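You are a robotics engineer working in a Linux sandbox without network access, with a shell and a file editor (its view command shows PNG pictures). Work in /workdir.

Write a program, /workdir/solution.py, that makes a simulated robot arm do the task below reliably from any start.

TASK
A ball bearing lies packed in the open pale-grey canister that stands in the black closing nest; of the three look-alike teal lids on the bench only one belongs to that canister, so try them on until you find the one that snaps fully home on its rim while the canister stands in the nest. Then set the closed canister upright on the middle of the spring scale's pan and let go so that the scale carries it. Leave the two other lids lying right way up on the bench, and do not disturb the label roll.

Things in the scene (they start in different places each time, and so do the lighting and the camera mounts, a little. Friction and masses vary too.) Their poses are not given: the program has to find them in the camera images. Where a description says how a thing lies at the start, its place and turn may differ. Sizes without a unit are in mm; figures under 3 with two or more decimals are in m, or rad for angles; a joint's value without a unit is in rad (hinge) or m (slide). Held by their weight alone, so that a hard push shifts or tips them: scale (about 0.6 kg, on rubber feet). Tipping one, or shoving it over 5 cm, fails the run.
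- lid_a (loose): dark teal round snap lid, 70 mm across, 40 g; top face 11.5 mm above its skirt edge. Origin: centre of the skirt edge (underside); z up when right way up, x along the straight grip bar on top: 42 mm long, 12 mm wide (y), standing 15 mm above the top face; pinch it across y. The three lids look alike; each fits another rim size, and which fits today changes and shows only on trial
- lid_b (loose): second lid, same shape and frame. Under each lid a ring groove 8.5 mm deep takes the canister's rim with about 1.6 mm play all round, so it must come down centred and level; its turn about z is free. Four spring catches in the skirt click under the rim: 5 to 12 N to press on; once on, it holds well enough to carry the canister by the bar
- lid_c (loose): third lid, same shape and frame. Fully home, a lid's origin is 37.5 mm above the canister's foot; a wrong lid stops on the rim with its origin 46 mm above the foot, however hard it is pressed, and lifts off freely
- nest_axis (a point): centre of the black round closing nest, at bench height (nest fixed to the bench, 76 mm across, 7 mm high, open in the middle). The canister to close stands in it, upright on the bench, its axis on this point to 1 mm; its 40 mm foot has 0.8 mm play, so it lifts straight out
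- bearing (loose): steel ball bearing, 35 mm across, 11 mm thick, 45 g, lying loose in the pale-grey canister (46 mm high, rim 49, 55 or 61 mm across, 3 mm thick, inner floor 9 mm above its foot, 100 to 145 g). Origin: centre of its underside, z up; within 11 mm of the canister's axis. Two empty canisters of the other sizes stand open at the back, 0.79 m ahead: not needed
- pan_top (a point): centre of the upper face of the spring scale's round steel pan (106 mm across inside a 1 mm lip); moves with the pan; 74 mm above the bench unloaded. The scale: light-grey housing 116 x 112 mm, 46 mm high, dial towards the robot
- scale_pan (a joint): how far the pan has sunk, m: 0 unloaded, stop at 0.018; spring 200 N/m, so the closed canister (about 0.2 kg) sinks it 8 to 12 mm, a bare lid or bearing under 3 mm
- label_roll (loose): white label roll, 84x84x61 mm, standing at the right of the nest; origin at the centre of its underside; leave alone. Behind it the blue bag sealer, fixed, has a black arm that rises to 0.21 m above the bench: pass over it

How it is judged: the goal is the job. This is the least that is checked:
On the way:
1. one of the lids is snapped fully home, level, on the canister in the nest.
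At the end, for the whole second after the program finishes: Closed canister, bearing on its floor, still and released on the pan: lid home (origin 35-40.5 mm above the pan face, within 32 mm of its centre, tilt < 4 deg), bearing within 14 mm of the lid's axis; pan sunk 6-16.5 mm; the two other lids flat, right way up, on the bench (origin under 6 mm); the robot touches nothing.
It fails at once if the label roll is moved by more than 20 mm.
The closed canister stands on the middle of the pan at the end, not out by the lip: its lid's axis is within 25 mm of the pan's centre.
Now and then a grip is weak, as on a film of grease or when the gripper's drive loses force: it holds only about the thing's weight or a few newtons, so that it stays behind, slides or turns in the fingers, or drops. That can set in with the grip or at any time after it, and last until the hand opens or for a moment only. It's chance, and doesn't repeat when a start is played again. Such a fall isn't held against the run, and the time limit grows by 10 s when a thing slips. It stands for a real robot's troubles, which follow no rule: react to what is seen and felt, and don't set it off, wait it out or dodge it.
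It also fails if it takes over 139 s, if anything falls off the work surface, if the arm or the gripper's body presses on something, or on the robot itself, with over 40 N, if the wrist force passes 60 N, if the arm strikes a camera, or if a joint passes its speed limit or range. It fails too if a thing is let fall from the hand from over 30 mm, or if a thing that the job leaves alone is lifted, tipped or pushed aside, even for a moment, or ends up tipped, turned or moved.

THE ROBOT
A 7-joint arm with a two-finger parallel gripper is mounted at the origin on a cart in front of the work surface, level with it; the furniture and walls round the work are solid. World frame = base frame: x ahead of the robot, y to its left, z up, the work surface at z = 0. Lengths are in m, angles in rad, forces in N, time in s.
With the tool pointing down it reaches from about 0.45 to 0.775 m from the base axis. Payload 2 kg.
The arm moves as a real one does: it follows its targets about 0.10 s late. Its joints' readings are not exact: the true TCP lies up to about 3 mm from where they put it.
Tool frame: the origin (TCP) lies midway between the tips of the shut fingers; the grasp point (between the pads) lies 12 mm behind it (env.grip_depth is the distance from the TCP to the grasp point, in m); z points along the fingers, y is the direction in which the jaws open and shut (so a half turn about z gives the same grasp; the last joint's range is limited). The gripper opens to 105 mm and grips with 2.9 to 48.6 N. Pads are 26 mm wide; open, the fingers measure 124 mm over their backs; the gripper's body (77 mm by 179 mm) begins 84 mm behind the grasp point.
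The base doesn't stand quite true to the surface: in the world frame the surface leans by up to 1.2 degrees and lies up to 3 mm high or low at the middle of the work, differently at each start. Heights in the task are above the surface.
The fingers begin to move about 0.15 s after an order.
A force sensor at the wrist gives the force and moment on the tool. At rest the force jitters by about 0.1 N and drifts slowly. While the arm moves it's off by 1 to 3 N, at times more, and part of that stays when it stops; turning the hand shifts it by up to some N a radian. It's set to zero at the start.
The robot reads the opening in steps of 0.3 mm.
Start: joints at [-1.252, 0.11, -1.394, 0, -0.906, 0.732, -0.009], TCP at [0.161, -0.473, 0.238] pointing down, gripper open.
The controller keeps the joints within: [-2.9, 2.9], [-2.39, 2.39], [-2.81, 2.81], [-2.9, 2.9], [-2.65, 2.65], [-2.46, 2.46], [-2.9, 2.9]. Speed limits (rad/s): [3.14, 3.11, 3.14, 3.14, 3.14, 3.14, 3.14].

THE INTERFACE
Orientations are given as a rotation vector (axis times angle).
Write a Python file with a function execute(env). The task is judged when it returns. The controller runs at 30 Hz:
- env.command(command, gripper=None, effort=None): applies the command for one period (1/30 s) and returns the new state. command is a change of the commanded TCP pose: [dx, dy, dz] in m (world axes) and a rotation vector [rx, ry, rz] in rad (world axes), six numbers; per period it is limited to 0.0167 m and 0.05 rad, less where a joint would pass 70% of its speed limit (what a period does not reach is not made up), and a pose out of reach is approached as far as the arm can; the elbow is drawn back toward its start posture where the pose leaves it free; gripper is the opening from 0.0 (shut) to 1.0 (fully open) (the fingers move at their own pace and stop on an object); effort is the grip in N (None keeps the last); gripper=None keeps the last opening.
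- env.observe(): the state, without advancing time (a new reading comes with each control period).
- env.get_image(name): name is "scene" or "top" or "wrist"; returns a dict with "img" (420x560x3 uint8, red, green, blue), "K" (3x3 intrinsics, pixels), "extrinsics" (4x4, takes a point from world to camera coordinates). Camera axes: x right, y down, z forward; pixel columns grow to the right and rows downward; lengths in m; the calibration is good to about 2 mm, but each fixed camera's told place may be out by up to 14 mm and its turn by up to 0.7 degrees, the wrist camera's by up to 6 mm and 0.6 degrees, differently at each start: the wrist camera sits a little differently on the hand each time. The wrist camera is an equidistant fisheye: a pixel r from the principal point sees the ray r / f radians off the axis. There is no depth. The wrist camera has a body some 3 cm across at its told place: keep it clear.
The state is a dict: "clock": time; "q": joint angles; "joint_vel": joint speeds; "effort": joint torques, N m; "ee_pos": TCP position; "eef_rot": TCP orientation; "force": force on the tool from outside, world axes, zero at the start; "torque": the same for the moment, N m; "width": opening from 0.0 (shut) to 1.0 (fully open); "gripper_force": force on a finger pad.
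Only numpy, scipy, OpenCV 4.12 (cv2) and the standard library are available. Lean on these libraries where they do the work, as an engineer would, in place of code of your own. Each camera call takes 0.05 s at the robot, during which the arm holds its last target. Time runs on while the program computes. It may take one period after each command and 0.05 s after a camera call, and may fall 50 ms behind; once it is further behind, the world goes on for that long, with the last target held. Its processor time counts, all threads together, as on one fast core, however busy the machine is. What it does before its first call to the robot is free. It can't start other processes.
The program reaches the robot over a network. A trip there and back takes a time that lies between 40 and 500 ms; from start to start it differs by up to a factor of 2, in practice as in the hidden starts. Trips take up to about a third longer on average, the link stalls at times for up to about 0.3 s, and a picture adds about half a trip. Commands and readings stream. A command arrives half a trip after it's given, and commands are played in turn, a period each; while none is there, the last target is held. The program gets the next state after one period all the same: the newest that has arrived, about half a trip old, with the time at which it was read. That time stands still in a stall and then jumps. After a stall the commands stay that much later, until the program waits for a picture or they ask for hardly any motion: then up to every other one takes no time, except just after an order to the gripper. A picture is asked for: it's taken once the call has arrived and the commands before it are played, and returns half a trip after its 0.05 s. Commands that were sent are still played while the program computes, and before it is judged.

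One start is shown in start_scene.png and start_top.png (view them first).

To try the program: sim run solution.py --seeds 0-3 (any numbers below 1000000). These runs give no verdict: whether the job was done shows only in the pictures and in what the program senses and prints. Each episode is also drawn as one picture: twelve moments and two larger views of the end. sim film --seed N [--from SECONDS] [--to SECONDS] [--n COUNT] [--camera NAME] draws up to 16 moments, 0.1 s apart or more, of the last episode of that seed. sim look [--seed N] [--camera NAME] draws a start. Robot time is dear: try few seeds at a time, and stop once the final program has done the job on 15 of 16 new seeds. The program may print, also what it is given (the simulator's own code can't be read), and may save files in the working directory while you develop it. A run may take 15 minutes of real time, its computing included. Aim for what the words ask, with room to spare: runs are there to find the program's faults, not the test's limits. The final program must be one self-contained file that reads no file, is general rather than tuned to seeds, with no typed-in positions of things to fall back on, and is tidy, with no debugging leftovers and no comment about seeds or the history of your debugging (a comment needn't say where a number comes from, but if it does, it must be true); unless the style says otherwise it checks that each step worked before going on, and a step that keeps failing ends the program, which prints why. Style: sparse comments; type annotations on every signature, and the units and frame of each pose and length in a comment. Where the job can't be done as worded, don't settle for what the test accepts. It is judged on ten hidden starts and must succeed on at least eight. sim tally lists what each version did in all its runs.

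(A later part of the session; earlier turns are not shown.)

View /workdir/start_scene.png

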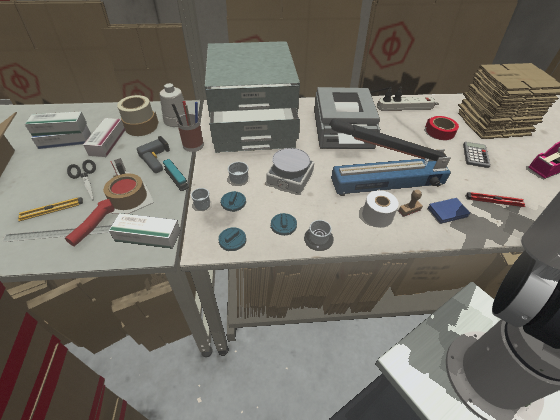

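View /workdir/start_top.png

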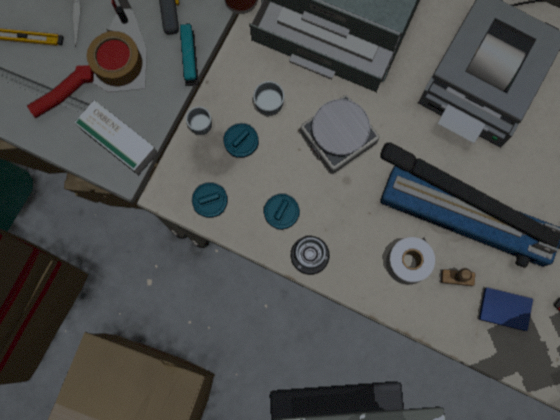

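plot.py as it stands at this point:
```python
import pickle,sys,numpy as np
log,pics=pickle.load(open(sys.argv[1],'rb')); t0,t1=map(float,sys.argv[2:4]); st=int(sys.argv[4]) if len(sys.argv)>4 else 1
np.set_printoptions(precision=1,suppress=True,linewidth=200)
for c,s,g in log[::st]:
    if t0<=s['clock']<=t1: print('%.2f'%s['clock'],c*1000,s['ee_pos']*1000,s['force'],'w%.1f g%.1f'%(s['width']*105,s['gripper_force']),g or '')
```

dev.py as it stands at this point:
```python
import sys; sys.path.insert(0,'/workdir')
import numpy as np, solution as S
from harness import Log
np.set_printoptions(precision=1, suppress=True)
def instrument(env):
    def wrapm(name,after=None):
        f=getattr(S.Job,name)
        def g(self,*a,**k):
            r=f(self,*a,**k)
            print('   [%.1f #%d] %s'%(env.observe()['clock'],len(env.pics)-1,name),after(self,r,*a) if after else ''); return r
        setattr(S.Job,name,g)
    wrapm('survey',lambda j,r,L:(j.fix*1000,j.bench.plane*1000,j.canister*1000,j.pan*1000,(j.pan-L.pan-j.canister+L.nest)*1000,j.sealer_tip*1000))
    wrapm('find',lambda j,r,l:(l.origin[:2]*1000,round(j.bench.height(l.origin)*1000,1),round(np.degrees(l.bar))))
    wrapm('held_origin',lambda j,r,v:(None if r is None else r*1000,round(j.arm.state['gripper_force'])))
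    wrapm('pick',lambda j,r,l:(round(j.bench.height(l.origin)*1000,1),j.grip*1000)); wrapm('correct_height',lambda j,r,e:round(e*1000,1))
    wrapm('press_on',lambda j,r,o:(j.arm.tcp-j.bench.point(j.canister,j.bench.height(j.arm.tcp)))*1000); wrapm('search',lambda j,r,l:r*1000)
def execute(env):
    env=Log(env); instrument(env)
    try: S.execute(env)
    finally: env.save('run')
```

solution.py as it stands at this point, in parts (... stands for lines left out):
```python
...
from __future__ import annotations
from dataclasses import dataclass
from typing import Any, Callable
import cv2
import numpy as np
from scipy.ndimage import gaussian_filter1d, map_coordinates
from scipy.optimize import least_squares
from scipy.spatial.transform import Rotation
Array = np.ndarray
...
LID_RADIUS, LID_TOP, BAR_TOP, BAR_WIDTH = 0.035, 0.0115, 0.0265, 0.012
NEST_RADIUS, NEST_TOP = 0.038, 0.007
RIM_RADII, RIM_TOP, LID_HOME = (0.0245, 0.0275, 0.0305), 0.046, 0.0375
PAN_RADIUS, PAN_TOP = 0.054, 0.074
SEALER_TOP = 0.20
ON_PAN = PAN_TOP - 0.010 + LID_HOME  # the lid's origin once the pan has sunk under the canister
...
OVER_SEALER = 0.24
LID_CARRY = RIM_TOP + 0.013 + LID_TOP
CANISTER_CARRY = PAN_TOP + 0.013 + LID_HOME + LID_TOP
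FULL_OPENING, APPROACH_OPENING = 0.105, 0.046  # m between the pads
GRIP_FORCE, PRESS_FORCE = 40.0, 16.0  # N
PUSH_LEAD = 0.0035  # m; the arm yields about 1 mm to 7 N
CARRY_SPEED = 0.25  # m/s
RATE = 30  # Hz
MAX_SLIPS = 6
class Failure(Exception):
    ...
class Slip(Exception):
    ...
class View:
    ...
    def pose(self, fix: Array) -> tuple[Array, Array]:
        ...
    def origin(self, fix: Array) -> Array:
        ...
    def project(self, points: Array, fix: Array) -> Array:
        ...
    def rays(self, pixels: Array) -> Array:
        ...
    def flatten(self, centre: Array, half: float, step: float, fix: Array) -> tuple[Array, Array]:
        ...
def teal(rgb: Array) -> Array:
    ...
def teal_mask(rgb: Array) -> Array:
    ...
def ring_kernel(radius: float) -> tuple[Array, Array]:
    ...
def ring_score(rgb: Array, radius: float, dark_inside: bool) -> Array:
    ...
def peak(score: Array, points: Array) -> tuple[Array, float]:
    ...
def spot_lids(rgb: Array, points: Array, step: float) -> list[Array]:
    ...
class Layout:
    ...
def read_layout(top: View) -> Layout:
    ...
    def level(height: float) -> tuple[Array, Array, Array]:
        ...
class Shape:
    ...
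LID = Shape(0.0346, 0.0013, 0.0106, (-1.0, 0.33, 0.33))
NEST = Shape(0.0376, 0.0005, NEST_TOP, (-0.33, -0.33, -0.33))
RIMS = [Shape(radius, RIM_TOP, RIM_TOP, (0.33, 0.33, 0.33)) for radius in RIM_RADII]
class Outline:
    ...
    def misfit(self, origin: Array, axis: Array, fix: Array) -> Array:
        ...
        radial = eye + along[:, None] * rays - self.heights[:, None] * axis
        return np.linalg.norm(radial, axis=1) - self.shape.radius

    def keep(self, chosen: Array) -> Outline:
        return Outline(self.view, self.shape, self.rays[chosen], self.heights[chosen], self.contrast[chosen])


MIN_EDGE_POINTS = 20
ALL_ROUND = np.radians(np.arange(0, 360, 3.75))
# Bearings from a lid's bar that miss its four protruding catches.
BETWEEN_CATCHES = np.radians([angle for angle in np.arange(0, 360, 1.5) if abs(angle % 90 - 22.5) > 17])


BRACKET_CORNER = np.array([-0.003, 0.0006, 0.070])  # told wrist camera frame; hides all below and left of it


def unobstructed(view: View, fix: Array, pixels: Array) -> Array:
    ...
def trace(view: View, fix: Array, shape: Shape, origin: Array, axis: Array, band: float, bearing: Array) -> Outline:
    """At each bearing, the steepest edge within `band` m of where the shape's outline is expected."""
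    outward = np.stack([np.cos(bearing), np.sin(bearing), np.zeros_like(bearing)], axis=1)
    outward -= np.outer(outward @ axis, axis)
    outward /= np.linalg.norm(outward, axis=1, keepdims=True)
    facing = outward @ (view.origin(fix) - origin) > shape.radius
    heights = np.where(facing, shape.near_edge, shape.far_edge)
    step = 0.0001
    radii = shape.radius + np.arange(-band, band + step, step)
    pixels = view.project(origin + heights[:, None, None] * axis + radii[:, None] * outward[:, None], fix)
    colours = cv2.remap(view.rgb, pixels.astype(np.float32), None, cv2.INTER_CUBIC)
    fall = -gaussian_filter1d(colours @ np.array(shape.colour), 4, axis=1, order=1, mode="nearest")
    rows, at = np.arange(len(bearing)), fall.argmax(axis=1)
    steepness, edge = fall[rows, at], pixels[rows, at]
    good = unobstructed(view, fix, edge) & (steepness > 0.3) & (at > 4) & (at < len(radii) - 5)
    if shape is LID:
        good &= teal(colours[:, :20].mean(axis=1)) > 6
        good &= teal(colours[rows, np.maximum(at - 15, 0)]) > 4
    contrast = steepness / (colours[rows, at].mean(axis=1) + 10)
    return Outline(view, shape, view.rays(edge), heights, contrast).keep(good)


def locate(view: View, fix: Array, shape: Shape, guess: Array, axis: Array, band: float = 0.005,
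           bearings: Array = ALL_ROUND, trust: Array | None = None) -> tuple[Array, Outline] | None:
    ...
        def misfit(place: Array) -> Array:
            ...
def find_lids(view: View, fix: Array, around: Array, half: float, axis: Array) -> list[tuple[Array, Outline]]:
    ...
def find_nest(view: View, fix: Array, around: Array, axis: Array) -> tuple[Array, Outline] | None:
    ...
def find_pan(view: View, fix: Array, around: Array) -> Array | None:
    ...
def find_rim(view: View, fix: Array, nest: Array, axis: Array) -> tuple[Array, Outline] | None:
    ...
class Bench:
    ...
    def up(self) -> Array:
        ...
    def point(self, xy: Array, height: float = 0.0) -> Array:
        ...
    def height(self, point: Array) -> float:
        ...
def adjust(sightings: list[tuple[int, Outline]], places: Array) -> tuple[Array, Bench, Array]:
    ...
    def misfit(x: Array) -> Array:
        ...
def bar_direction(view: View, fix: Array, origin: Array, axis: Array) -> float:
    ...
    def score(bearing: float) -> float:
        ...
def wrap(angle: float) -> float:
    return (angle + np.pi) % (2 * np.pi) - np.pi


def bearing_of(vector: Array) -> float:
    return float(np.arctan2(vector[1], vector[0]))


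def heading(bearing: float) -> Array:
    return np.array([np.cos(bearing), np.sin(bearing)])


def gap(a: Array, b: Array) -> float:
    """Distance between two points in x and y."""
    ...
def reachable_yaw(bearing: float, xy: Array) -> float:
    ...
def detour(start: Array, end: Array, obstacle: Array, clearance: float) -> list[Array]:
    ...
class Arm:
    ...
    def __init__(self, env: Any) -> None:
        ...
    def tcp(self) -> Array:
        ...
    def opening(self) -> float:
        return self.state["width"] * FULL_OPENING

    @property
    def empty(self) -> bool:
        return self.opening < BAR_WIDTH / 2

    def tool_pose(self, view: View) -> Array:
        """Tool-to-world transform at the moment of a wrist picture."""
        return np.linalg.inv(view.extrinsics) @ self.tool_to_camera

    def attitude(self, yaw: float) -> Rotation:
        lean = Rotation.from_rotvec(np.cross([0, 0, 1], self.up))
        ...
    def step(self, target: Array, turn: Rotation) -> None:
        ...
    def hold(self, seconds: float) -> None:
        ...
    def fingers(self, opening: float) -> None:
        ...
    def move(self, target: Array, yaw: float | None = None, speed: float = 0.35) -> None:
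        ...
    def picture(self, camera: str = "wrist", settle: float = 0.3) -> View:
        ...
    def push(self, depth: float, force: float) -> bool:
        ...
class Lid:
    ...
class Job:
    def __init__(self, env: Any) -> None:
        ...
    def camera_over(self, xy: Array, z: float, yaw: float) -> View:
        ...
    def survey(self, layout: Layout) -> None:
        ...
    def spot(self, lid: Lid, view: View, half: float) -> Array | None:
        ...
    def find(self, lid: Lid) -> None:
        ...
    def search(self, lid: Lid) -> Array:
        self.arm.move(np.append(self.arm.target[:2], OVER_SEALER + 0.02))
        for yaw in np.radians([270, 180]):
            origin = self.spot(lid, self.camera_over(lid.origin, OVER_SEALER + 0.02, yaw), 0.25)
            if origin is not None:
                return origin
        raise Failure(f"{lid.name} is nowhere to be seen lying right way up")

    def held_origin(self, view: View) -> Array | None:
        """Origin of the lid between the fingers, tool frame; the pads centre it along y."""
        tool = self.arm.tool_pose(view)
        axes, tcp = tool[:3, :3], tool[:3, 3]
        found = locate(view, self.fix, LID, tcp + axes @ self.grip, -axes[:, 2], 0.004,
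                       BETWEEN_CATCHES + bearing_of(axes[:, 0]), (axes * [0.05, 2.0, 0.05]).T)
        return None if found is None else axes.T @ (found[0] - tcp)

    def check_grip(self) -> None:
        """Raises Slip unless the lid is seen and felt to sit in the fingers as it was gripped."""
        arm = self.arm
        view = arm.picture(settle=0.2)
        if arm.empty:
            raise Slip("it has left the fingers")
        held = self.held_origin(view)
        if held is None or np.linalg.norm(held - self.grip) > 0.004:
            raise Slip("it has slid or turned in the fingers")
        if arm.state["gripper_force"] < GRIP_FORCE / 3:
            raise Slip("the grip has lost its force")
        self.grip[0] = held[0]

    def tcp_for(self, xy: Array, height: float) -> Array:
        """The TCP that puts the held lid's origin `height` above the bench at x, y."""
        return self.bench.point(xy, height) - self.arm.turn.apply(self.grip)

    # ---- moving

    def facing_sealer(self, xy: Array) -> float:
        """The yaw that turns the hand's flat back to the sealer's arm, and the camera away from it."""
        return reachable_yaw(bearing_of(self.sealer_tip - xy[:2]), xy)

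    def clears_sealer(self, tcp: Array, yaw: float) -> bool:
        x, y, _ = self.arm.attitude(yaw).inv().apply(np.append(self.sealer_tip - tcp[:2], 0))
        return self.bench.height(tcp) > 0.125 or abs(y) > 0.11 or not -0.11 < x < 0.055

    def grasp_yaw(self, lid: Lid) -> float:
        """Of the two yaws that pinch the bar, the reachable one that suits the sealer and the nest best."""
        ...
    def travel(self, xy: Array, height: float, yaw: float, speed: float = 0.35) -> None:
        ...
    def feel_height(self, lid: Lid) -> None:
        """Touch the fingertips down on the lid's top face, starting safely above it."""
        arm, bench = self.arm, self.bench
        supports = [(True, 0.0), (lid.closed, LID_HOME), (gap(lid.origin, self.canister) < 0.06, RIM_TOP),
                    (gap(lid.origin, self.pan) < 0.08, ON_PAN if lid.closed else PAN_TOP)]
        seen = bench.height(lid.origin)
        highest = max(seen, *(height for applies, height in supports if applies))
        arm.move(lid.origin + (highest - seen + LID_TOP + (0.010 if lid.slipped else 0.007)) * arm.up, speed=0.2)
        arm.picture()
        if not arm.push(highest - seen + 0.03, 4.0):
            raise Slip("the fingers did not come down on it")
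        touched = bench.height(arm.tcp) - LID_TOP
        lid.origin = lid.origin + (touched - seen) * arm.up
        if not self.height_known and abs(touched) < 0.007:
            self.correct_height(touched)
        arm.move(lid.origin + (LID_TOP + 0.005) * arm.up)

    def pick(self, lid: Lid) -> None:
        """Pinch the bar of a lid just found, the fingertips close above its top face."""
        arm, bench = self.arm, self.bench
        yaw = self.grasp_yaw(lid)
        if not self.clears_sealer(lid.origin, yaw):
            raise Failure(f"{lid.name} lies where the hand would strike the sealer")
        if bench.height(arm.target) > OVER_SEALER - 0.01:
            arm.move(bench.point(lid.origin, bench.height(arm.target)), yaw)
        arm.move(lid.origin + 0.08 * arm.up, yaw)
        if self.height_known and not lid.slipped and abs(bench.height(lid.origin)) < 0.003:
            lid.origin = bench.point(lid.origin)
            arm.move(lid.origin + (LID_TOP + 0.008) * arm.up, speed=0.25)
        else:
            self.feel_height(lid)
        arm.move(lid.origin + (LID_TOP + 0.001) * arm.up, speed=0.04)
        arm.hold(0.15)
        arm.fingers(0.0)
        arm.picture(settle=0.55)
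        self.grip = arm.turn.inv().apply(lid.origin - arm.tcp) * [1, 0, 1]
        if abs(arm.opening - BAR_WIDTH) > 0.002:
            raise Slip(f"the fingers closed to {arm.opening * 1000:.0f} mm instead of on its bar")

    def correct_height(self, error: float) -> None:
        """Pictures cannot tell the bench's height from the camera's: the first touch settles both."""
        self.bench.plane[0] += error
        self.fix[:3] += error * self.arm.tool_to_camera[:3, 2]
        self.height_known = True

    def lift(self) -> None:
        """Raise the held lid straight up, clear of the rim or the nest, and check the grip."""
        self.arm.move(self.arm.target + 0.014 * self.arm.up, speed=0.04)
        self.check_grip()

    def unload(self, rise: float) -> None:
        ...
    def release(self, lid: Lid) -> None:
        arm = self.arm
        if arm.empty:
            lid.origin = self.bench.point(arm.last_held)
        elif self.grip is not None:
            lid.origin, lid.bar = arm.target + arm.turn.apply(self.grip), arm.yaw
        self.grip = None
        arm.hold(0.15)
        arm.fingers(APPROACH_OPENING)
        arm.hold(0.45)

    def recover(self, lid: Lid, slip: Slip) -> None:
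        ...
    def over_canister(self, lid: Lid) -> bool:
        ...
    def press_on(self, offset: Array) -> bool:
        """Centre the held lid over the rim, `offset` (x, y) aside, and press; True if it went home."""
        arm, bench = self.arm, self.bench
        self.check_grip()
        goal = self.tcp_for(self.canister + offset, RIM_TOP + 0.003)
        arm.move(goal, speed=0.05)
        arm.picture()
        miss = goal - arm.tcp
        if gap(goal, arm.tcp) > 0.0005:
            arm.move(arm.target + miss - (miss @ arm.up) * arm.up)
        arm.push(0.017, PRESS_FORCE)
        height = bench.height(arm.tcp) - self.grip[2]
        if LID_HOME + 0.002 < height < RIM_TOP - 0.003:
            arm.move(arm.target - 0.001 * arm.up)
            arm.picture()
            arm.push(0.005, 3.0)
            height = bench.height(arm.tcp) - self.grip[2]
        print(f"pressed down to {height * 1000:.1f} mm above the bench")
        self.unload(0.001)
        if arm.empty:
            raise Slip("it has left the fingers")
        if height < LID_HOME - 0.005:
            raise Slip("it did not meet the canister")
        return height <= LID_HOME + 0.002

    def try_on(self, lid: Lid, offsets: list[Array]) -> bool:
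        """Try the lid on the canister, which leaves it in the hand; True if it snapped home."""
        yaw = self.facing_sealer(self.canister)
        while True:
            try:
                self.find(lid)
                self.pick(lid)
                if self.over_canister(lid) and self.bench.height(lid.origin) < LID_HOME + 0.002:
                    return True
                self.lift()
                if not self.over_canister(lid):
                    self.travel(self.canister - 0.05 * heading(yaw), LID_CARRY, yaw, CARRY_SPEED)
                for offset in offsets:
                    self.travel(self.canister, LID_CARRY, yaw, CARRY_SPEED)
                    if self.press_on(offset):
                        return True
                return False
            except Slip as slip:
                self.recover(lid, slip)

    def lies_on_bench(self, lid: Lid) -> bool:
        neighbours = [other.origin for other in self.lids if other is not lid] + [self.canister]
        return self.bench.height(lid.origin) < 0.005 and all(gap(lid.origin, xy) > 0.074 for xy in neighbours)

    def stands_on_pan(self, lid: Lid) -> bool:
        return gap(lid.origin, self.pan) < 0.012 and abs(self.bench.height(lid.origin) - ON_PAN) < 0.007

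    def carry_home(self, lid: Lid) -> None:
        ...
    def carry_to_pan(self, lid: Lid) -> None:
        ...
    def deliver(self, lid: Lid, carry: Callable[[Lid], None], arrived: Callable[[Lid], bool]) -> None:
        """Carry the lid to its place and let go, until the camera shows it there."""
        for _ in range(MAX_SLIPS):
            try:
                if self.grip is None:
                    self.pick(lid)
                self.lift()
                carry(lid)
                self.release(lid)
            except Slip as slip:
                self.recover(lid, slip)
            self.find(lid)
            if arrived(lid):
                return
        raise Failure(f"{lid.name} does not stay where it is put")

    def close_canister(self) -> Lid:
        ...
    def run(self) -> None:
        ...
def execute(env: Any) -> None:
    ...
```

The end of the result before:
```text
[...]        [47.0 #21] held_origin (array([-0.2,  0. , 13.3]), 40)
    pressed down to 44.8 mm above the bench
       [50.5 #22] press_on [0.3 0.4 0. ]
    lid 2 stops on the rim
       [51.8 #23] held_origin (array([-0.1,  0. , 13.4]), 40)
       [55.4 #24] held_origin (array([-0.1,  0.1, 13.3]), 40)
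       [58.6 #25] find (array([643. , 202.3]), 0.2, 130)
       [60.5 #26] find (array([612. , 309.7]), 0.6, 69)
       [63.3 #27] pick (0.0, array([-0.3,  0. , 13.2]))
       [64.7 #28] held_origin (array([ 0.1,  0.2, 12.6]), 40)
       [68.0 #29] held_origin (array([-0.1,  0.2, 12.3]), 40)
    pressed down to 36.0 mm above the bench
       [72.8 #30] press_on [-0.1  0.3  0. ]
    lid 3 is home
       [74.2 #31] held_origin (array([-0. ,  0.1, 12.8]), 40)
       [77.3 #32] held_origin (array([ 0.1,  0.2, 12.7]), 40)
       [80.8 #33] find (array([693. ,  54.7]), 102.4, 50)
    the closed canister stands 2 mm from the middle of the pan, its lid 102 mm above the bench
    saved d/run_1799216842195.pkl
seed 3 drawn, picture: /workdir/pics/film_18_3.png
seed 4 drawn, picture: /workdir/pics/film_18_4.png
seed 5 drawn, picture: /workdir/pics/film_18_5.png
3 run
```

```bash
cd /workdir; cat > rep.py <<'E'
import pickle,glob,sys,numpy as np,cv2
import solution as S
from solution import *
np.set_printoptions(precision=1, suppress=True,linewidth=200)
class Replay:
    def __init__(s,f): s.log,s.pics=pickle.load(open(f,'rb')); s.i=-1
    def observe(s): return s.pics[max(s.i,0)][2]
    def command(s,*a): return s.observe()
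    def get_image(s,n): s.i+=1; return s.pics[s.i][1]
    def view(s,k): n,im,_=s.pics[k]; return View(im['img'].astype(np.float32),im['K'],im['extrinsics'],n=='wrist')
def load(f,err=0):
    e=Replay(f); j=Job(e); j.correct_height(err); return e,j
def draw(v,ol,z=3):
    t=cv2.resize(np.clip(255*(v.rgb[110:320,150:370]/200)**.7,0,255).astype(np.uint8),None,fx=z,fy=z,interpolation=cv2.INTER_CUBIC)
    if ol is not None:
        a=np.arccos(ol.rays[:,2:]); p=ol.rays[:,:2]/np.sin(a)*a*v.K[0,0]+v.K[:2,2]
        for q in p: cv2.circle(t,tuple(int(round(x)) for x in (q-[150,110]+.5)*z-.5),1,(255,0,0),-1)
    return t
def sheet(t):
    while len(t)%3: t.append(0*t[0])
    cv2.imwrite('pics/o.png',np.vstack([np.hstack(t[i:i+3]) for i in range(0,len(t),3)])[...,::-1])
E
cat > v9.py <<'E'
from rep import *
e,j=load('d/run_1799216940897.pkl',0.0024)
loc=S.locate; last=[None]
def l2(*a,**k): r=loc(*a,**k); last[0]=r; return r
S.locate=l2; t=[]
for k in (12,13,17,21):
    j.grip=np.array([0,0,.0135]); print(j.held_origin(e.view(k))*1000); t.append(draw(e.view(k),last[0][1]))
for k in (14,22):
    o,ol=find_lids(e.view(k),j.fix,j.bench.point(j.canister,.04),.1,j.arm.up)[0]; print(j.bench.height(o),len(ol.rays)); t.append(draw(e.view(k),ol))
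sheet(t)
E
python3 v9.py; python3 plot.py d/run_1799216940897.pkl 75 79 3
```

View /workdir/pics/o.png

```text
[ 0.6  0.1 14.1]
[ 0.3  0.3 12.8]
[-0.7  0.5 19.2]
[ 3.2 -0.  18. ]
0.050543918158127116 54
0.04323166521524319 69
75.07 [494.8  -9.5  53.1] [494.8  -9.6  51. ] [-1.7 -0.  13.8] w46.0 g6.8 
75.17 [494.8  -9.5  52.1] [494.7  -9.6  51.1] [ 0.5 -0.   2.9] w46.0 g1.3 
75.26 [494.8  -9.5  52. ] [494.2  -9.5  51.2] [0.8 0.6 0.1] w46.0 g0.0 
75.36 [494.8  -9.5  52. ] [493.2  -9.5  51.8] [0.6 0.3 0. ] w46.0 g0.0 
75.47 [494.8  -9.5  52. ] [493.2  -9.5  51.9] [0.6 0.4 0.2] w46.0 g0.0 
75.57 [494.8  -9.5  52. ] [493.2  -9.5  51.9] [0.7 0.5 0.1] w46.0 g0.0 
75.62 [494.8  -9.5  52. ] [493.2  -9.5  51.9] [0.7 0.6 0.1] w46.0 g0.0 
75.77 [494.8  -9.5  52. ] [494.   -9.5  52.5] [ 0.6  0.2 -0.2] w46.0 g0.0 
75.87 [494.8  -9.5  52. ] [494.1  -9.5  52.6] [ 0.6  0.4 -0.2] w46.0 g0.0 
76.60 [494.8  -9.5  52.1] [494.5  -9.6  52.6] [-0.4 -0.3  0.1] w12.1 g4.2 
76.70 [494.8  -9.5  52.6] [494.6  -9.6  52.6] [-0.3 -0.3  0.1] w12.1 g4.1 
76.79 [494.8  -9.5  54.8] [494.6  -9.6  52.6] [-0.2 -0.2 -0.1] w12.1 g4.1 
76.90 [494.8  -9.5  58.4] [494.6  -9.6  52.6] [-0.3 -0.1 -0. ] w12.1 g4.1 
77.00 [494.9  -9.5  62.1] [494.6  -9.6  52.6] [-0.5 -0.2 -0.1] w12.1 g4.1 
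77.10 [494.9  -9.5  64.9] [494.6  -9.6  52.6] [-0.2 -0.2 -0.7] w12.1 g4.1 
77.19 [494.9  -9.5  66. ] [495.9  -9.6  54.1] [-0.8 -0.5 -0.7] w12.1 g4.1 
77.30 [494.9  -9.5  66. ] [496.8  -9.6  57.8] [ 0.3 -0.1 -0.3] w12.1 g4.1 
77.40 [494.9  -9.5  66. ] [496.4  -9.6  61.8] [ 0.5 -0.  -0.5] w11.8 g4.1 
78.08 [494.9  -9.5  66. ] [495.3 -10.   67. ] [ 0.7  0.4 -0. ] w0.5 g0.0 
78.18 [494.9  -9.5  66. ] [495.3 -10.   67. ] [ 0.6  0.3 -0. ] w0.5 g0.0 
78.28 [494.9  -9.5  66. ] [495.2 -10.   67. ] [ 0.6  0.5 -0.1] w0.5 g0.0 
78.38 [494.9  -9.5  66. ] [495.2 -10.   67. ] [ 0.6  0.4 -0.2] w0.5 g0.0 
78.48 [494.9  -9.5  66. ] [495.2 -10.   67. ] [ 0.7  0.5 -0.3] w0.5 g0.0 
78.58 [494.9  -9.5  66. ] [495.2 -10.   67. ] [ 0.6  0.4 -0.1] w0.5 g0.0 
78.68 [494.9  -9.5  66. ] [495.2 -10.   67. ] [ 0.6  0.4 -0.1] w0.5 g0.0 
78.78 [494.9  -9.5  68.2] [495.2 -10.   67. ] [ 0.7  0.4 -0.1] w9.8 g0.0 
78.88 [495.1  -9.4  82.1] [495.2 -10.   67. ] [ 0.7  0.4 -0.2] w26.4 g0.0 
78.97 [495.4  -9.4 110.1] [495.2 -10.   67. ] [ 0.8  0.4 -0.1] w42.0 g0.0
```

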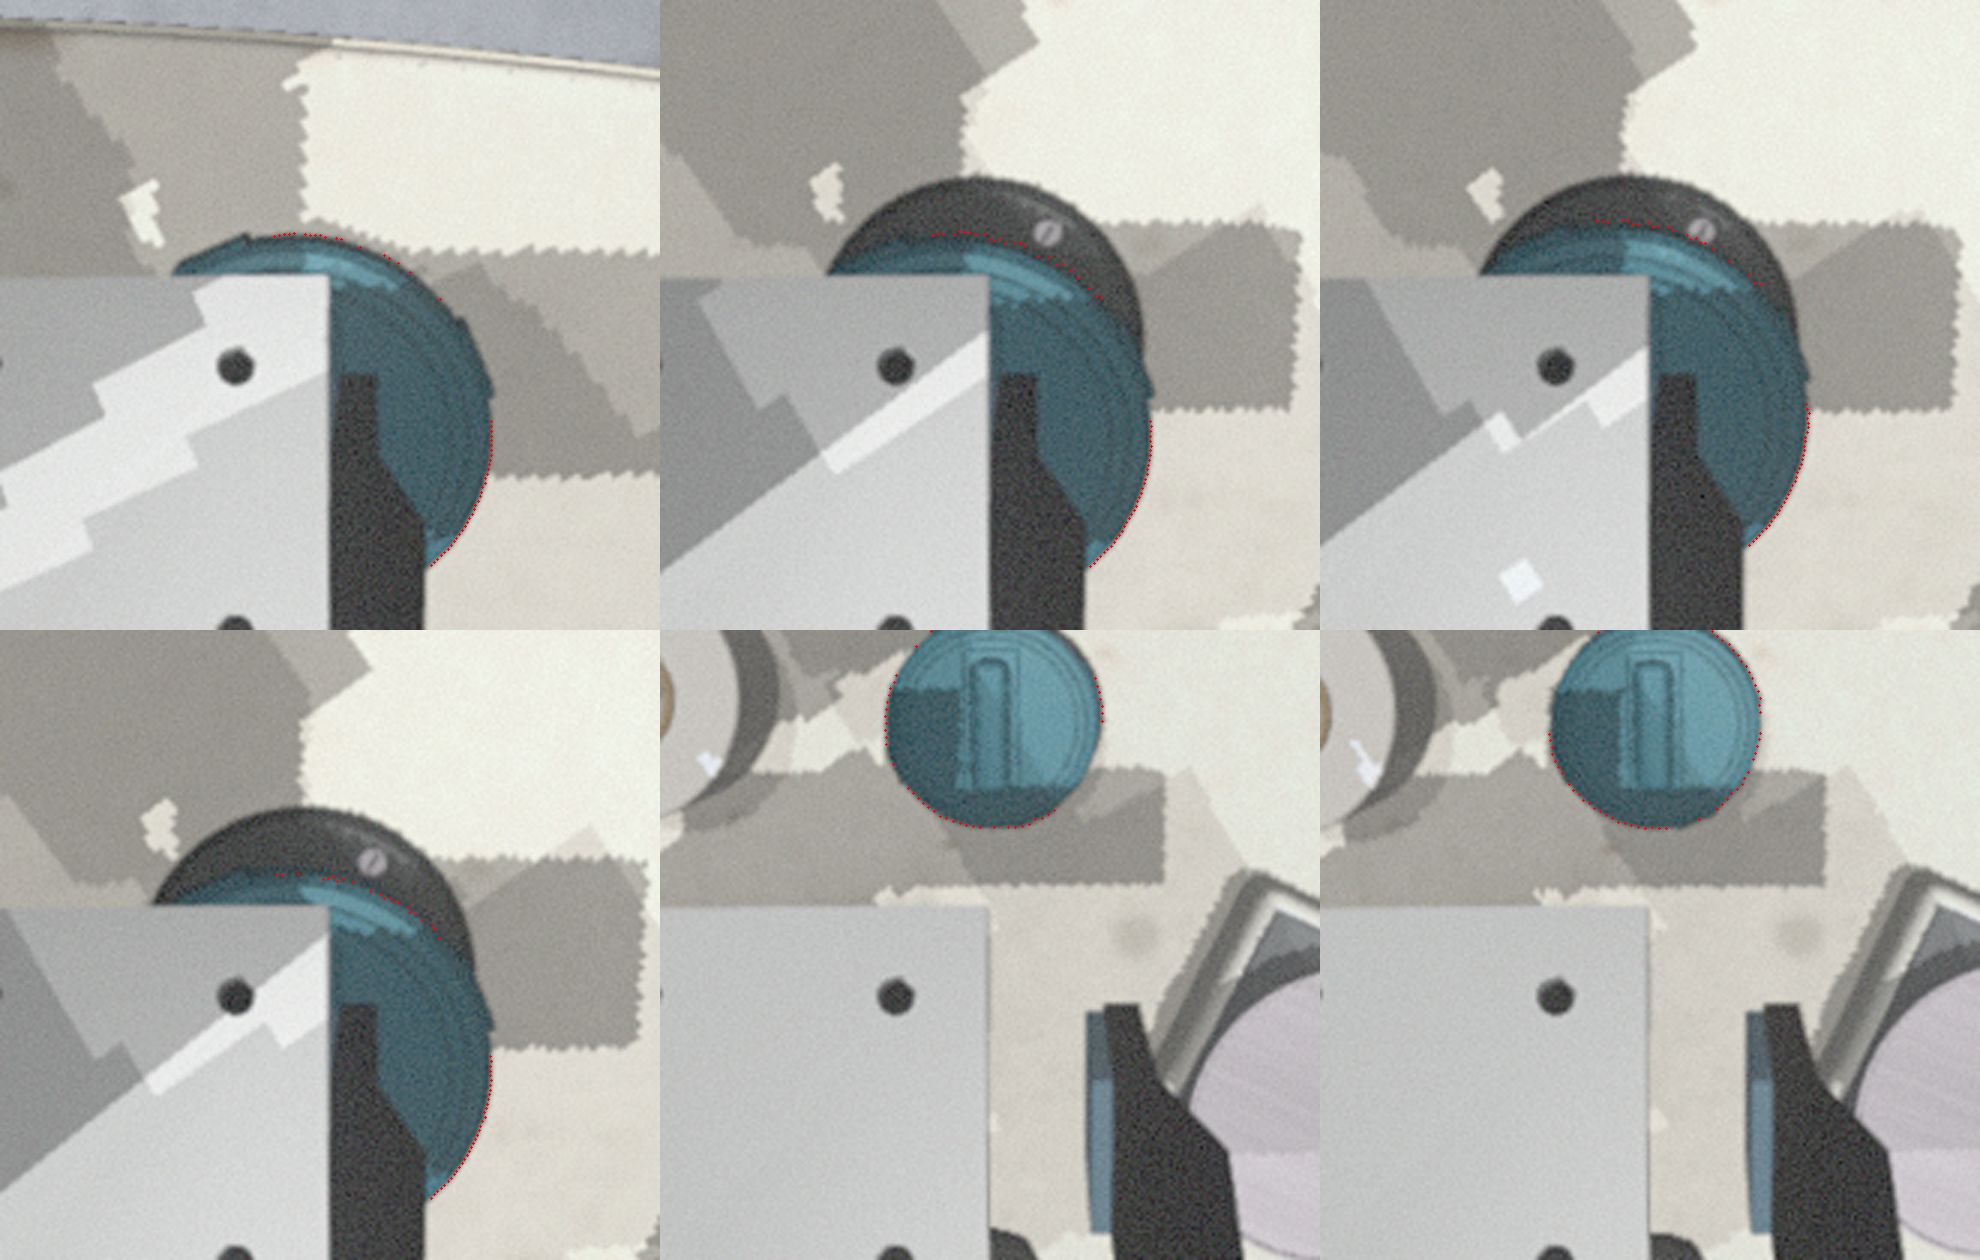

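```bash
cd /workdir; python3 - <<'E'
s=open('solution.py').read()
def rep(a,b):
    global s
    assert s.count(a)==1,(s.count(a),a)
    s=s.replace(a,b)
rep('''    colours = cv2.remap(view.rgb, pixels.astype(np.float32), None, cv2.INTER_CUBIC)
    fall = -gaussian_filter1d(colours @ np.array(shape.colour), 4, axis=1, order=1, mode="nearest")
''','''    radial = pixels[:, -1:] - pixels[:, :1]
    tangent = radial[..., ::-1] * [1, -1] / np.linalg.norm(radial, axis=-1, keepdims=True)
    colours = np.mean([cv2.remap(view.rgb, (pixels + aside * tangent).astype(np.float32), None, cv2.INTER_CUBIC)
                       for aside in (-1.5, 0.0, 1.5)], axis=0)
    profile = colours @ np.array(shape.colour)
    if shape is LID:  # levelling lit and shaded teal leaves no edges inside the lid
        profile = np.minimum(profile, CLIP)
    fall = -gaussian_filter1d(profile, 4, axis=1, order=1, mode="nearest")
''')
rep("MIN_EDGE_POINTS = 20\n","MIN_EDGE_POINTS = 20\nCLIP = 8.0\n")
open('solution.py','w').write(s)
E
cat > v10.py <<'E'
from rep import *
for f,err,ks in (('d/run_1799216940897.pkl',.0024,(11,12,13,17,21,30,31)),('d/run_1799216856714.pkl',-.0032,(12,13,15,16,20,21,23,24,28,29,31,32)),('d/run_1799216842195.pkl',-.0006,(12,13,15,16,20,21,23,24,28,29,31,32)),('d/run_1799216431207.pkl',-.0007,(12,13,16,17,23,24,27,28,34,35,38,39))):
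  S.CLIP=8; e,j=load(f,err); print(j.fix*1000,j.bench.plane*1000)
  for S.CLIP in (100,8,4,0):
    out=[]
    for k in ks:
        r=[]
        for x in (-.001,0.001):
            j.grip=np.array([x,0,.013]); h=j.held_origin(e.view(k)); r.append(h*1000 if h is not None else np.full(3,np.nan))
        r=np.array(r); out.append('%4.1f/%4.1f%s'%(r[0,0],r[0,2],'*' if abs(r[0]-r[1]).max()>.5 else ' '))
    print('%3d'%S.CLIP,' '.join(out))
E
python3 v10.py
```

```text
[ -0.9  -2.6   3.9  -3.5   0.8 -17.9] [  1.1 -12.7   0.1]
100  0.5/13.6   0.6/14.0   0.1/12.5  -0.9/19.0*  0.3/11.6   2.2/16.4   0.4/12.3 
  8  0.5/13.6   0.5/13.8   0.1/12.5  -0.9/19.0*  0.3/11.5   2.3/16.4   0.4/12.3 
  4  0.4/13.4   0.5/13.8   0.1/12.5  -1.0/18.6   0.3/11.4   0.3/11.9*  0.4/12.3 
  0  0.4/13.3   0.5/13.8   0.0/12.2  -1.0/18.6   0.3/11.5   0.1/11.5   0.4/12.3 
[ -0.4   0.4  -2.9  -2.8  -2.2 -12.4] [-3.8 17.2  7. ]
100 -1.1/12.3  -1.3/12.6  -1.2/12.5  -1.2/12.2   0.6/12.8   0.7/13.3   0.6/12.9   0.5/12.3   0.2/12.6   0.3/13.1  -0.1/12.3   0.1/12.5 
  8 -1.1/12.3  -1.4/12.4  -1.3/12.4  -1.3/11.9   0.6/12.6   0.6/12.9   0.5/12.8   0.5/12.2   0.2/12.5   0.2/13.1  -0.2/12.3   0.1/12.5 
  4 -1.2/12.1  -1.5/12.2  -1.4/12.3  -1.3/11.8   0.4/12.2   0.5/12.8   0.4/12.5   0.4/12.0   0.1/12.2   0.1/12.9  -0.4/11.9   0.1/12.4 
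  0 -1.3/11.7  -1.7/11.9  -1.6/11.9  -1.4/11.5   0.2/11.8   0.4/12.5   0.2/12.3   0.2/11.6  -0.0/11.9  -0.1/12.5  -0.6/11.4  -0.1/12.1 
[ 0.6 -4.3  0.9  0.3  1.5 -6.5] [-2.5 -4.2 15.3]
100  0.2/13.6   0.2/13.7   0.1/13.6   0.1/13.2  -0.2/13.2  -0.2/13.4  -0.2/13.4  -0.2/13.2   0.0/12.5  -0.1/12.6  -0.1/12.5  -0.0/12.5 
  8  0.1/13.4   0.1/13.5   0.0/13.3   0.0/13.1  -0.2/13.1  -0.3/13.2  -0.2/13.3  -0.3/13.0  -0.1/12.1  -0.1/12.5  -0.2/12.3  -0.0/12.4 
  4  0.1/13.3  -0.1/13.1  -0.2/12.8  -0.0/12.9  -0.2/13.1  -0.4/12.8  -0.4/13.0  -0.3/12.9  -0.1/12.0  -0.2/12.2  -0.4/11.7  -0.1/12.3 
  0 -0.0/13.1  -0.3/12.5  -0.3/12.5  -0.1/12.7  -0.3/12.8  -0.6/12.3  -0.6/12.5  -0.4/12.6  -0.2/11.8  -0.3/12.0  -0.6/11.2  -0.2/12.2 
[-0.7  4.3  1.8 -0.1  5.8 -5.7] [-1.9 -1.3 14.7]
100  0.2/10.3   0.0/10.9  -0.0/10.9   0.3/10.9  -0.7/10.9  -0.9/11.0  -1.0/10.9  -0.8/10.7   0.2/10.5   0.2/11.0  -0.1/10.5   0.3/10.6 
  8  0.0/ 9.8  -0.2/10.4  -0.2/10.5   0.2/10.5  -0.9/10.4  -1.1/10.6  -1.1/10.5  -0.8/10.4   0.1/10.1   0.0/10.6  -0.2/10.1   0.1/10.2 
  4 -0.1/ 9.6  -0.3/10.3  -0.3/10.3   0.1/10.3  -0.9/10.3  -1.2/10.3  -1.3/10.3  -0.9/10.2   0.0/10.0  -0.1/10.4  -0.3/10.0   0.1/ 9.9 
  0 -0.1/ 9.4  -0.4/10.2  -0.4/10.2  -0.0/10.2  -1.0/10.1  -1.4/10.2  -1.4/10.0  -1.0/10.1  -0.1/ 9.7  -0.2/10.3  -0.5/ 9.9  -0.1/ 9.6
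```

```bash
cd /workdir; python3 - <<'E'
s=open('solution.py').read()
def rep(a,b):
    global s
    assert s.count(a)==1,(s.count(a),a)
    s=s.replace(a,b)
def between(a,b,new):
    global s
    i=s.index(a); j=s.index(b,i); s=s[:i]+new+s[j:]
between("    profile = colours @","    rows, at",'''    fall = -gaussian_filter1d(colours @ np.array(shape.colour), 4, axis=1, order=1, mode="nearest")
''')
rep("CLIP = 8.0\n","")
rep('''        good &= teal(colours[:, :20].mean(axis=1)) > 6
        good &= teal(colours[rows, np.maximum(at - 15, 0)]) > 4
''','''        good &= teal(colours[rows, np.maximum(at - 15, 0)]) > 4
''')
between("    def held_origin","    def tcp_for",'''    def held_origin(self, view: View) -> Array | None:
        """Origin of the lid between the fingers, tool frame; the pads centre it along y."""
        tool, eye = self.arm.tool_pose(view), view.origin(self.fix)
        axes, tcp = tool[:3, :3], tool[:3, 3]
        expected = tcp + axes @ self.grip
        # The dark skirt cannot be told from the black nest, so leave out the stretch in front of it.
        bearings = BETWEEN_CATCHES + bearing_of(axes[:, 0])
        sight = expected[:2] + LID_RADIUS * heading(bearings).T - eye[:2]
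        backdrop = eye[:2] + sight * self.bench.height(eye) / ((eye - expected) @ self.arm.up)
        bearings = bearings[np.linalg.norm(backdrop - self.canister, axis=1) > NEST_RADIUS + 0.002]
        found = locate(view, self.fix, LID, expected, -axes[:, 2], 0.004, bearings, (axes * [0.5, 2.0, 0.05]).T)
        return None if found is None else axes.T @ (found[0] - tcp)

    def gauge_grip(self) -> bool:
        """Measure where along its bar the lid is held; False if it is not where it was gripped."""
        held = self.held_origin(self.arm.picture(settle=0.2))
        if held is None or np.linalg.norm(held - self.grip) > 0.004:
            return False
        self.grip[0] = held[0]
        return True

    def check_grip(self) -> None:
        """Raises Slip unless the lid is seen and felt to sit in the fingers as it was gripped."""
        in_place = self.gauge_grip()
        if self.arm.empty:
            raise Slip("it has left the fingers")
        if not in_place:
            raise Slip("it has slid or turned in the fingers")
        if self.arm.weak:
            raise Slip("the grip has lost its force")

''')
rep("def heading(bearing: float)","def heading(bearing: float | Array)")
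rep('''    def tool_pose(''','''    @property
    def weak(self) -> bool:
        return self.state["gripper_force"] < GRIP_FORCE / 3

    def tool_pose(''')
rep('''        supports = [(True, 0.0), (lid.closed, LID_HOME), (gap(lid.origin, self.canister) < 0.06, RIM_TOP),
                    (gap(lid.origin, self.pan) < 0.08, ON_PAN if lid.closed else PAN_TOP)]
        seen = bench.height(lid.origin)
        highest = max(seen, *(height for applies, height in supports if applies))
''','''        seen = bench.height(lid.origin)
        if gap(lid.origin, self.pan) < 0.08:
            highest = max(seen, ON_PAN if lid.closed else PAN_TOP)
        elif lid.closed:
            highest = max(seen, LID_HOME)
        else:
            highest = max(seen, RIM_TOP if gap(lid.origin, self.canister) < 0.06 else 0.0)
''')
rep('''        if not arm.push(highest - seen + 0.03, 4.0):''','''        force = PRESS_FORCE if self.over_canister(lid) and not lid.closed else 4.0
        if not arm.push(highest - seen + 0.03, force):''')
rep('''        arm.hold(0.15)
        arm.fingers(0.0)
        arm.picture(settle=0.55)
''','''        arm.hold(0.2)
        self.pinch()
        if arm.weak and not arm.empty:
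            print(f"{lid.name}: the grip is weak")
            arm.fingers(APPROACH_OPENING)
            arm.hold(0.6)
            self.pinch()
''')
rep('''    def correct_height''','''    def pinch(self) -> None:
        self.arm.fingers(0.0)
        self.arm.picture(settle=0.55)

    def correct_height''')
between("    def try_on","    def lies_on_bench",'''    def try_on(self, lid: Lid, offsets: list[Array]) -> bool:
        """True if the lid snaps home; otherwise it is lifted off again. It stays in the hand either way."""
        yaw = self.facing_sealer(self.canister)
        while True:
            try:
                self.find(lid)
                self.pick(lid)
                if self.over_canister(lid) and self.bench.height(lid.origin) < LID_HOME + 0.002:
                    return True
                self.lift()
                self.travel(self.canister - 0.05 * heading(yaw), LID_CARRY, yaw, CARRY_SPEED)
                self.gauge_grip()
                self.travel(self.canister, LID_CARRY, yaw, CARRY_SPEED)
                self.check_grip()
                for offset in offsets:
                    if self.press_on(offset):
                        return True
                    self.lift()
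                return False
            except Slip as slip:
                self.recover(lid, slip)

''')
rep('''        self.check_grip()
        goal =''','''        goal =''')
rep('''                if self.grip is None:
                    self.pick(lid)
                self.lift()
                carry(lid)''','''                if self.grip is None:
                    self.pick(lid)
                    self.lift()
                elif lid.closed:
                    self.lift()
                carry(lid)''')
open('solution.py','w').write(s)
E
sed -i 's/for S.CLIP in (100,8,4,0)/for S.CLIP in (0,)/; s/for x in (-.001,0.001)/for x in (0,0.001)/' v10.py; python3 v10.py; sim run dev.py --seeds 6-9 | grep -v drawn
```

```text
[ -0.8  -2.6   3.8  -3.7   0.4 -17.8] [  0.9 -11.5  -3.5]
  0  0.4/13.4   0.5/13.6   0.1/12.8* -0.0/21.5*  0.1/11.7*  0.1/12.0*  0.5/12.6 
[ -0.2   0.4  -2.9  -2.6  -2.7 -12.6] [-4.  17.8  5.2]
  0 -1.1/12.5  -1.4/12.6  -0.4/14.5* -1.2/12.2   0.6/12.8   0.2/12.5*  0.3/12.5*  0.5/12.3   0.2/12.6   0.0/13.1*  0.2/13.2*  0.1/12.5 
[ 0.9 -4.4  0.7 -0.2  0.6 -6.4] [-2.5 -1.6 12.7]
  0  0.1/13.6   0.1/13.6*  0.1/13.8*  0.1/13.3  -0.1/13.4   0.1/13.9*  0.1/13.9* -0.2/13.4   0.0/12.6   0.2/13.3*  0.2/13.4* -0.0/12.5 
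[-0.6  4.2  1.9 -0.4  5.3 -6. ] [-1.9 -2.3 13.8]
  0  0.2/10.2  -0.0/10.9   0.0/10.8   0.3/10.8  -0.7/10.8  -0.9/10.9  -0.9/10.8  -0.7/10.7   0.3/10.4   0.1/11.0  -0.0/10.9*  0.3/10.5 
seed 6: stopped at 38.68 s: the arm or the gripper's body pressed on something with over 40 N (arm wrist1 on cubby_goods_2_c12) (38.68 s, 0.54 s of it while the program computed)
  peaks (forces smoothed over 0.04 s; joint_speed as a share of its limit): {'wrist_N': 24.51, 'joint_speed': 0.5}
  printed:
       [15.1 #8] survey (array([  1.2,   0.5,  -2.5,  -4.3,  -1.4, -14.3]), array([  1.6, -13.9,   0.3]), array([494.9,  66.1]), array([694.,  -9.]), array([-0.9, -1.1]), array([596.9, -77.7]))
       [17.4 #9] find (array([596. , 228.6]), 0.5, 72)
       [21.1 #10] correct_height -1.2
       [23.2 #11] pick (-0.0, array([-0.1,  0. , 11.4]))
       [24.6 #12] held_origin (array([ 0. ,  0.2, 10.7]), 42)
       [26.8 #13] held_origin (array([-0.1,  0.3, 10.3]), 42)
       [28.0 #14] held_origin (array([ 0.3,  0.1, 11.5]), 42)
    pressed down to 37.1 mm above the bench
       [32.1 #15] press_on [-0.4 -0.2  0. ]
    lid 1 is home
       [33.4 #16] held_origin (array([ 0.5,  0.1, 11.9]), 40)
       [36.2 #17] held_origin (array([-0.2,  0.3, 10.1]), 40)
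    saved d/run_1799217232720.pkl
seed 7: ran (93.62 s, 0.72 s of it while the program computed)
  peaks (forces smoothed over 0.04 s; joint_speed as a share of its limit): {'wrist_N': 26.95, 'joint_speed': 0.51}
  printed:
       [17.2 #8] survey (array([ -3. ,  -0.5,  -0.6,  -7.2,   4. , -17.7]), array([-0.1,  5.4, 16.4]), array([472.1,   6.4]), array([637.,   2.]), array([-1.1,  3.6]), array([593.2, -74.9]))
       [19.5 #9] find (array([502.9, 141. ]), 0.5, 160)
       [23.9 #10] correct_height -0.5
       [26.3 #11] pick (-0.0, array([-0.3, -0. , 13.8]))
       [27.9 #12] held_origin (array([ 0.4,  0.3, 13.1]), 40)
       [30.1 #13] held_origin (array([ 0.4,  0.4, 13.1]), 40)
       [31.6 #14] held_origin (array([ 0.5,  0.3, 13.6]), 40)
    pressed down to 45.6 mm above the bench
       [35.2 #15] press_on [ 1.5 -0.2  0. ]
       [36.8 #16] held_origin (array([ 0.6,  0.2, 13.9]), 40)
    lid 1 stops on the rim
       [40.0 #17] held_origin (array([ 0.5,  0.3, 13.3]), 40)
       [43.4 #18] find (array([503.2, 141.4]), 0.7, 146)
       [45.7 #19] find (array([683. , 146.4]), 0.7, 76)
       [48.8 #20] pick (0.0, array([-0. ,  0. , 13.2]))
       [50.4 #21] held_origin (array([ 0.2,  0.4, 11.8]), 40)
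       [53.3 #22] held_origin (array([ 0.2,  0.4, 11.7]), 40)
       [54.7 #23] held_origin (array([ 0.3,  0.3, 12.4]), 40)
    pressed down to 45.4 mm above the bench
       [58.5 #24] press_on [-0.1  0.4  0. ]
       [60.1 #25] held_origin (array([ 0.4,  0.3, 12.7]), 40)
    lid 2 stops on the rim
       [64.0 #26] held_origin (array([ 0.4,  0.3, 12.3]), 40)
       [67.5 #27] find (array([683.5, 145.6]), 1.2, 146)
       [69.2 #28] find (array([607. , 264.5]), 0.9, 3)
       [72.3 #29] pick (0.0, array([-0.6, -0. , 13.2]))
       [73.9 #30] held_origin (array([-0.5,  0.4, 12.3]), 40)
       [76.8 #31] held_origin (array([-0.6,  0.4, 12.2]), 40)
       [78.3 #32] held_origin (array([-0.5,  0.3, 12.6]), 40)
    pressed down to 37.1 mm above the bench
       [83.4 #33] press_on [ 0.4 -0.7 -0. ]
    lid 3 is home
       [85.0 #34] held_origin (array([-0.4,  0.3, 12.8]), 40)
       [88.3 #35] held_origin (array([-0.6,  0.3, 12.1]), 40)
       [92.0 #36] find (array([637.2,   0.3]), 102.4, 58)
    the closed canister stands 2 mm from the middle of the pan, its lid 102 mm above the bench
    saved d/run_1799217350948.pkl
seed 8: ran (67.27 s, 0.64 s of it while the program computed)
  peaks (forces smoothed over 0.04 s; joint_speed as a share of its limit): {'wrist_N': 28.07, 'joint_speed': 0.51}
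  printed:
       [15.7 #8] survey (array([-3.2,  0.9,  0.5, -3.5,  4.6, -5.4]), array([-0.6, -7.9, -1.4]), array([457.4,  23.3]), array([671.,  -8.]), array([1.6, 2.7]), array([596., -81.]))
       [17.7 #9] find (array([546.5, 107.5]), -0.0, 168)
       [21.8 #10] correct_height -1.6
       [23.9 #11] pick (-0.0, array([-0.2, -0. , 13.3]))
       [25.4 #12] held_origin (array([ 0.2,  0.3, 12.8]), 40)
       [27.5 #13] held_origin (array([ 0.2,  0.3, 12.4]), 40)
       [28.8 #14] held_origin (array([-0. ,  0.3, 12.7]), 40)
    pressed down to 45.7 mm above the bench
       [32.1 #15] press_on [ 1.5  0.6 -0. ]
       [33.6 #16] held_origin (array([ 0.1,  0.2, 13.1]), 40)
    lid 1 stops on the rim
       [36.7 #17] held_origin (array([ 0.2,  0.2, 13.1]), 40)
       [40.3 #18] find (array([546.8, 107.9]), -2.9, 142)
       [42.8 #19] find (array([556.7, 269.9]), -0.2, 168)
    lid 2: the grip is weak
       [47.4 #21] pick (0.0, array([ 0.2, -0. , 13.1]))
       [48.8 #22] held_origin (array([ 0.1,  0.3, 12. ]), 40)
       [51.5 #23] held_origin (array([ 0.1,  0.3, 11.7]), 40)
       [52.7 #24] held_origin (array([-0. ,  0.2, 12. ]), 40)
    pressed down to 36.9 mm above the bench
       [57.5 #25] press_on [-0.5  0.9  0. ]
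    lid 2 is home
       [58.9 #26] held_origin (array([ 0.1,  0.2, 12.3]), 40)
       [62.2 #27] held_origin (array([ 0.2,  0.4, 12. ]), 40)
       [65.8 #28] find (array([672.3,  -7.7]), 102.3, 44)
    the closed canister stands 1 mm from the middle of the pan, its lid 102 mm above the bench
    saved d/run_1799217289467.pkl
seed 9: ran (63.4 s, 0.72 s of it while the program computed)
  peaks (forces smoothed over 0.04 s; joint_speed as a share of its limit): {'wrist_N': 16.13, 'joint_speed': 0.5}
  printed:
       [15.8 #8] survey (array([  1.3,   0.6,   0.5,   5.2,   3.1, -11. ]), array([ -0.4, -13.3,  -6.6]), array([521.4,  26.8]), array([694.,  -8.]), array([0.6, 1.2]), array([610.3, -66.6]))
       [17.9 #9] find (array([618.8, 137.4]), 0.9, 172)
       [22.3 #10] correct_height -2.9
       [24.5 #11] pick (-0.0, array([-0.7, -0. , 11.5]))
       [25.9 #12] held_origin (array([-0.6,  0.2, 10.9]), 41)
       [28.1 #13] held_origin (array([-0.6,  0.2, 10.9]), 41)
       [29.4 #14] held_origin (array([-0.8,  0.1, 11. ]), 41)
    pressed down to 45.8 mm above the bench
       [41.7 #15] press_on [ 2.5 -0.7 -0. ]
       [43.1 #16] held_origin (array([-0.8,  0.1, 10.9]), 41)
    lid 1 stops on the rim
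       [46.0 #17] held_origin (array([-0.7,  0.2, 10.8]), 41)
       [51.8 #19] search [619.1 137.6  -2.4]
       [56.8 #21] search [619.1 137.8  -3.5]
       [61.9 #23] search [619.1 137.7  -3.3]
    Stopped: lid 1 cannot be made out from close by
    saved d/run_1799217270659.pkl
4 run
```

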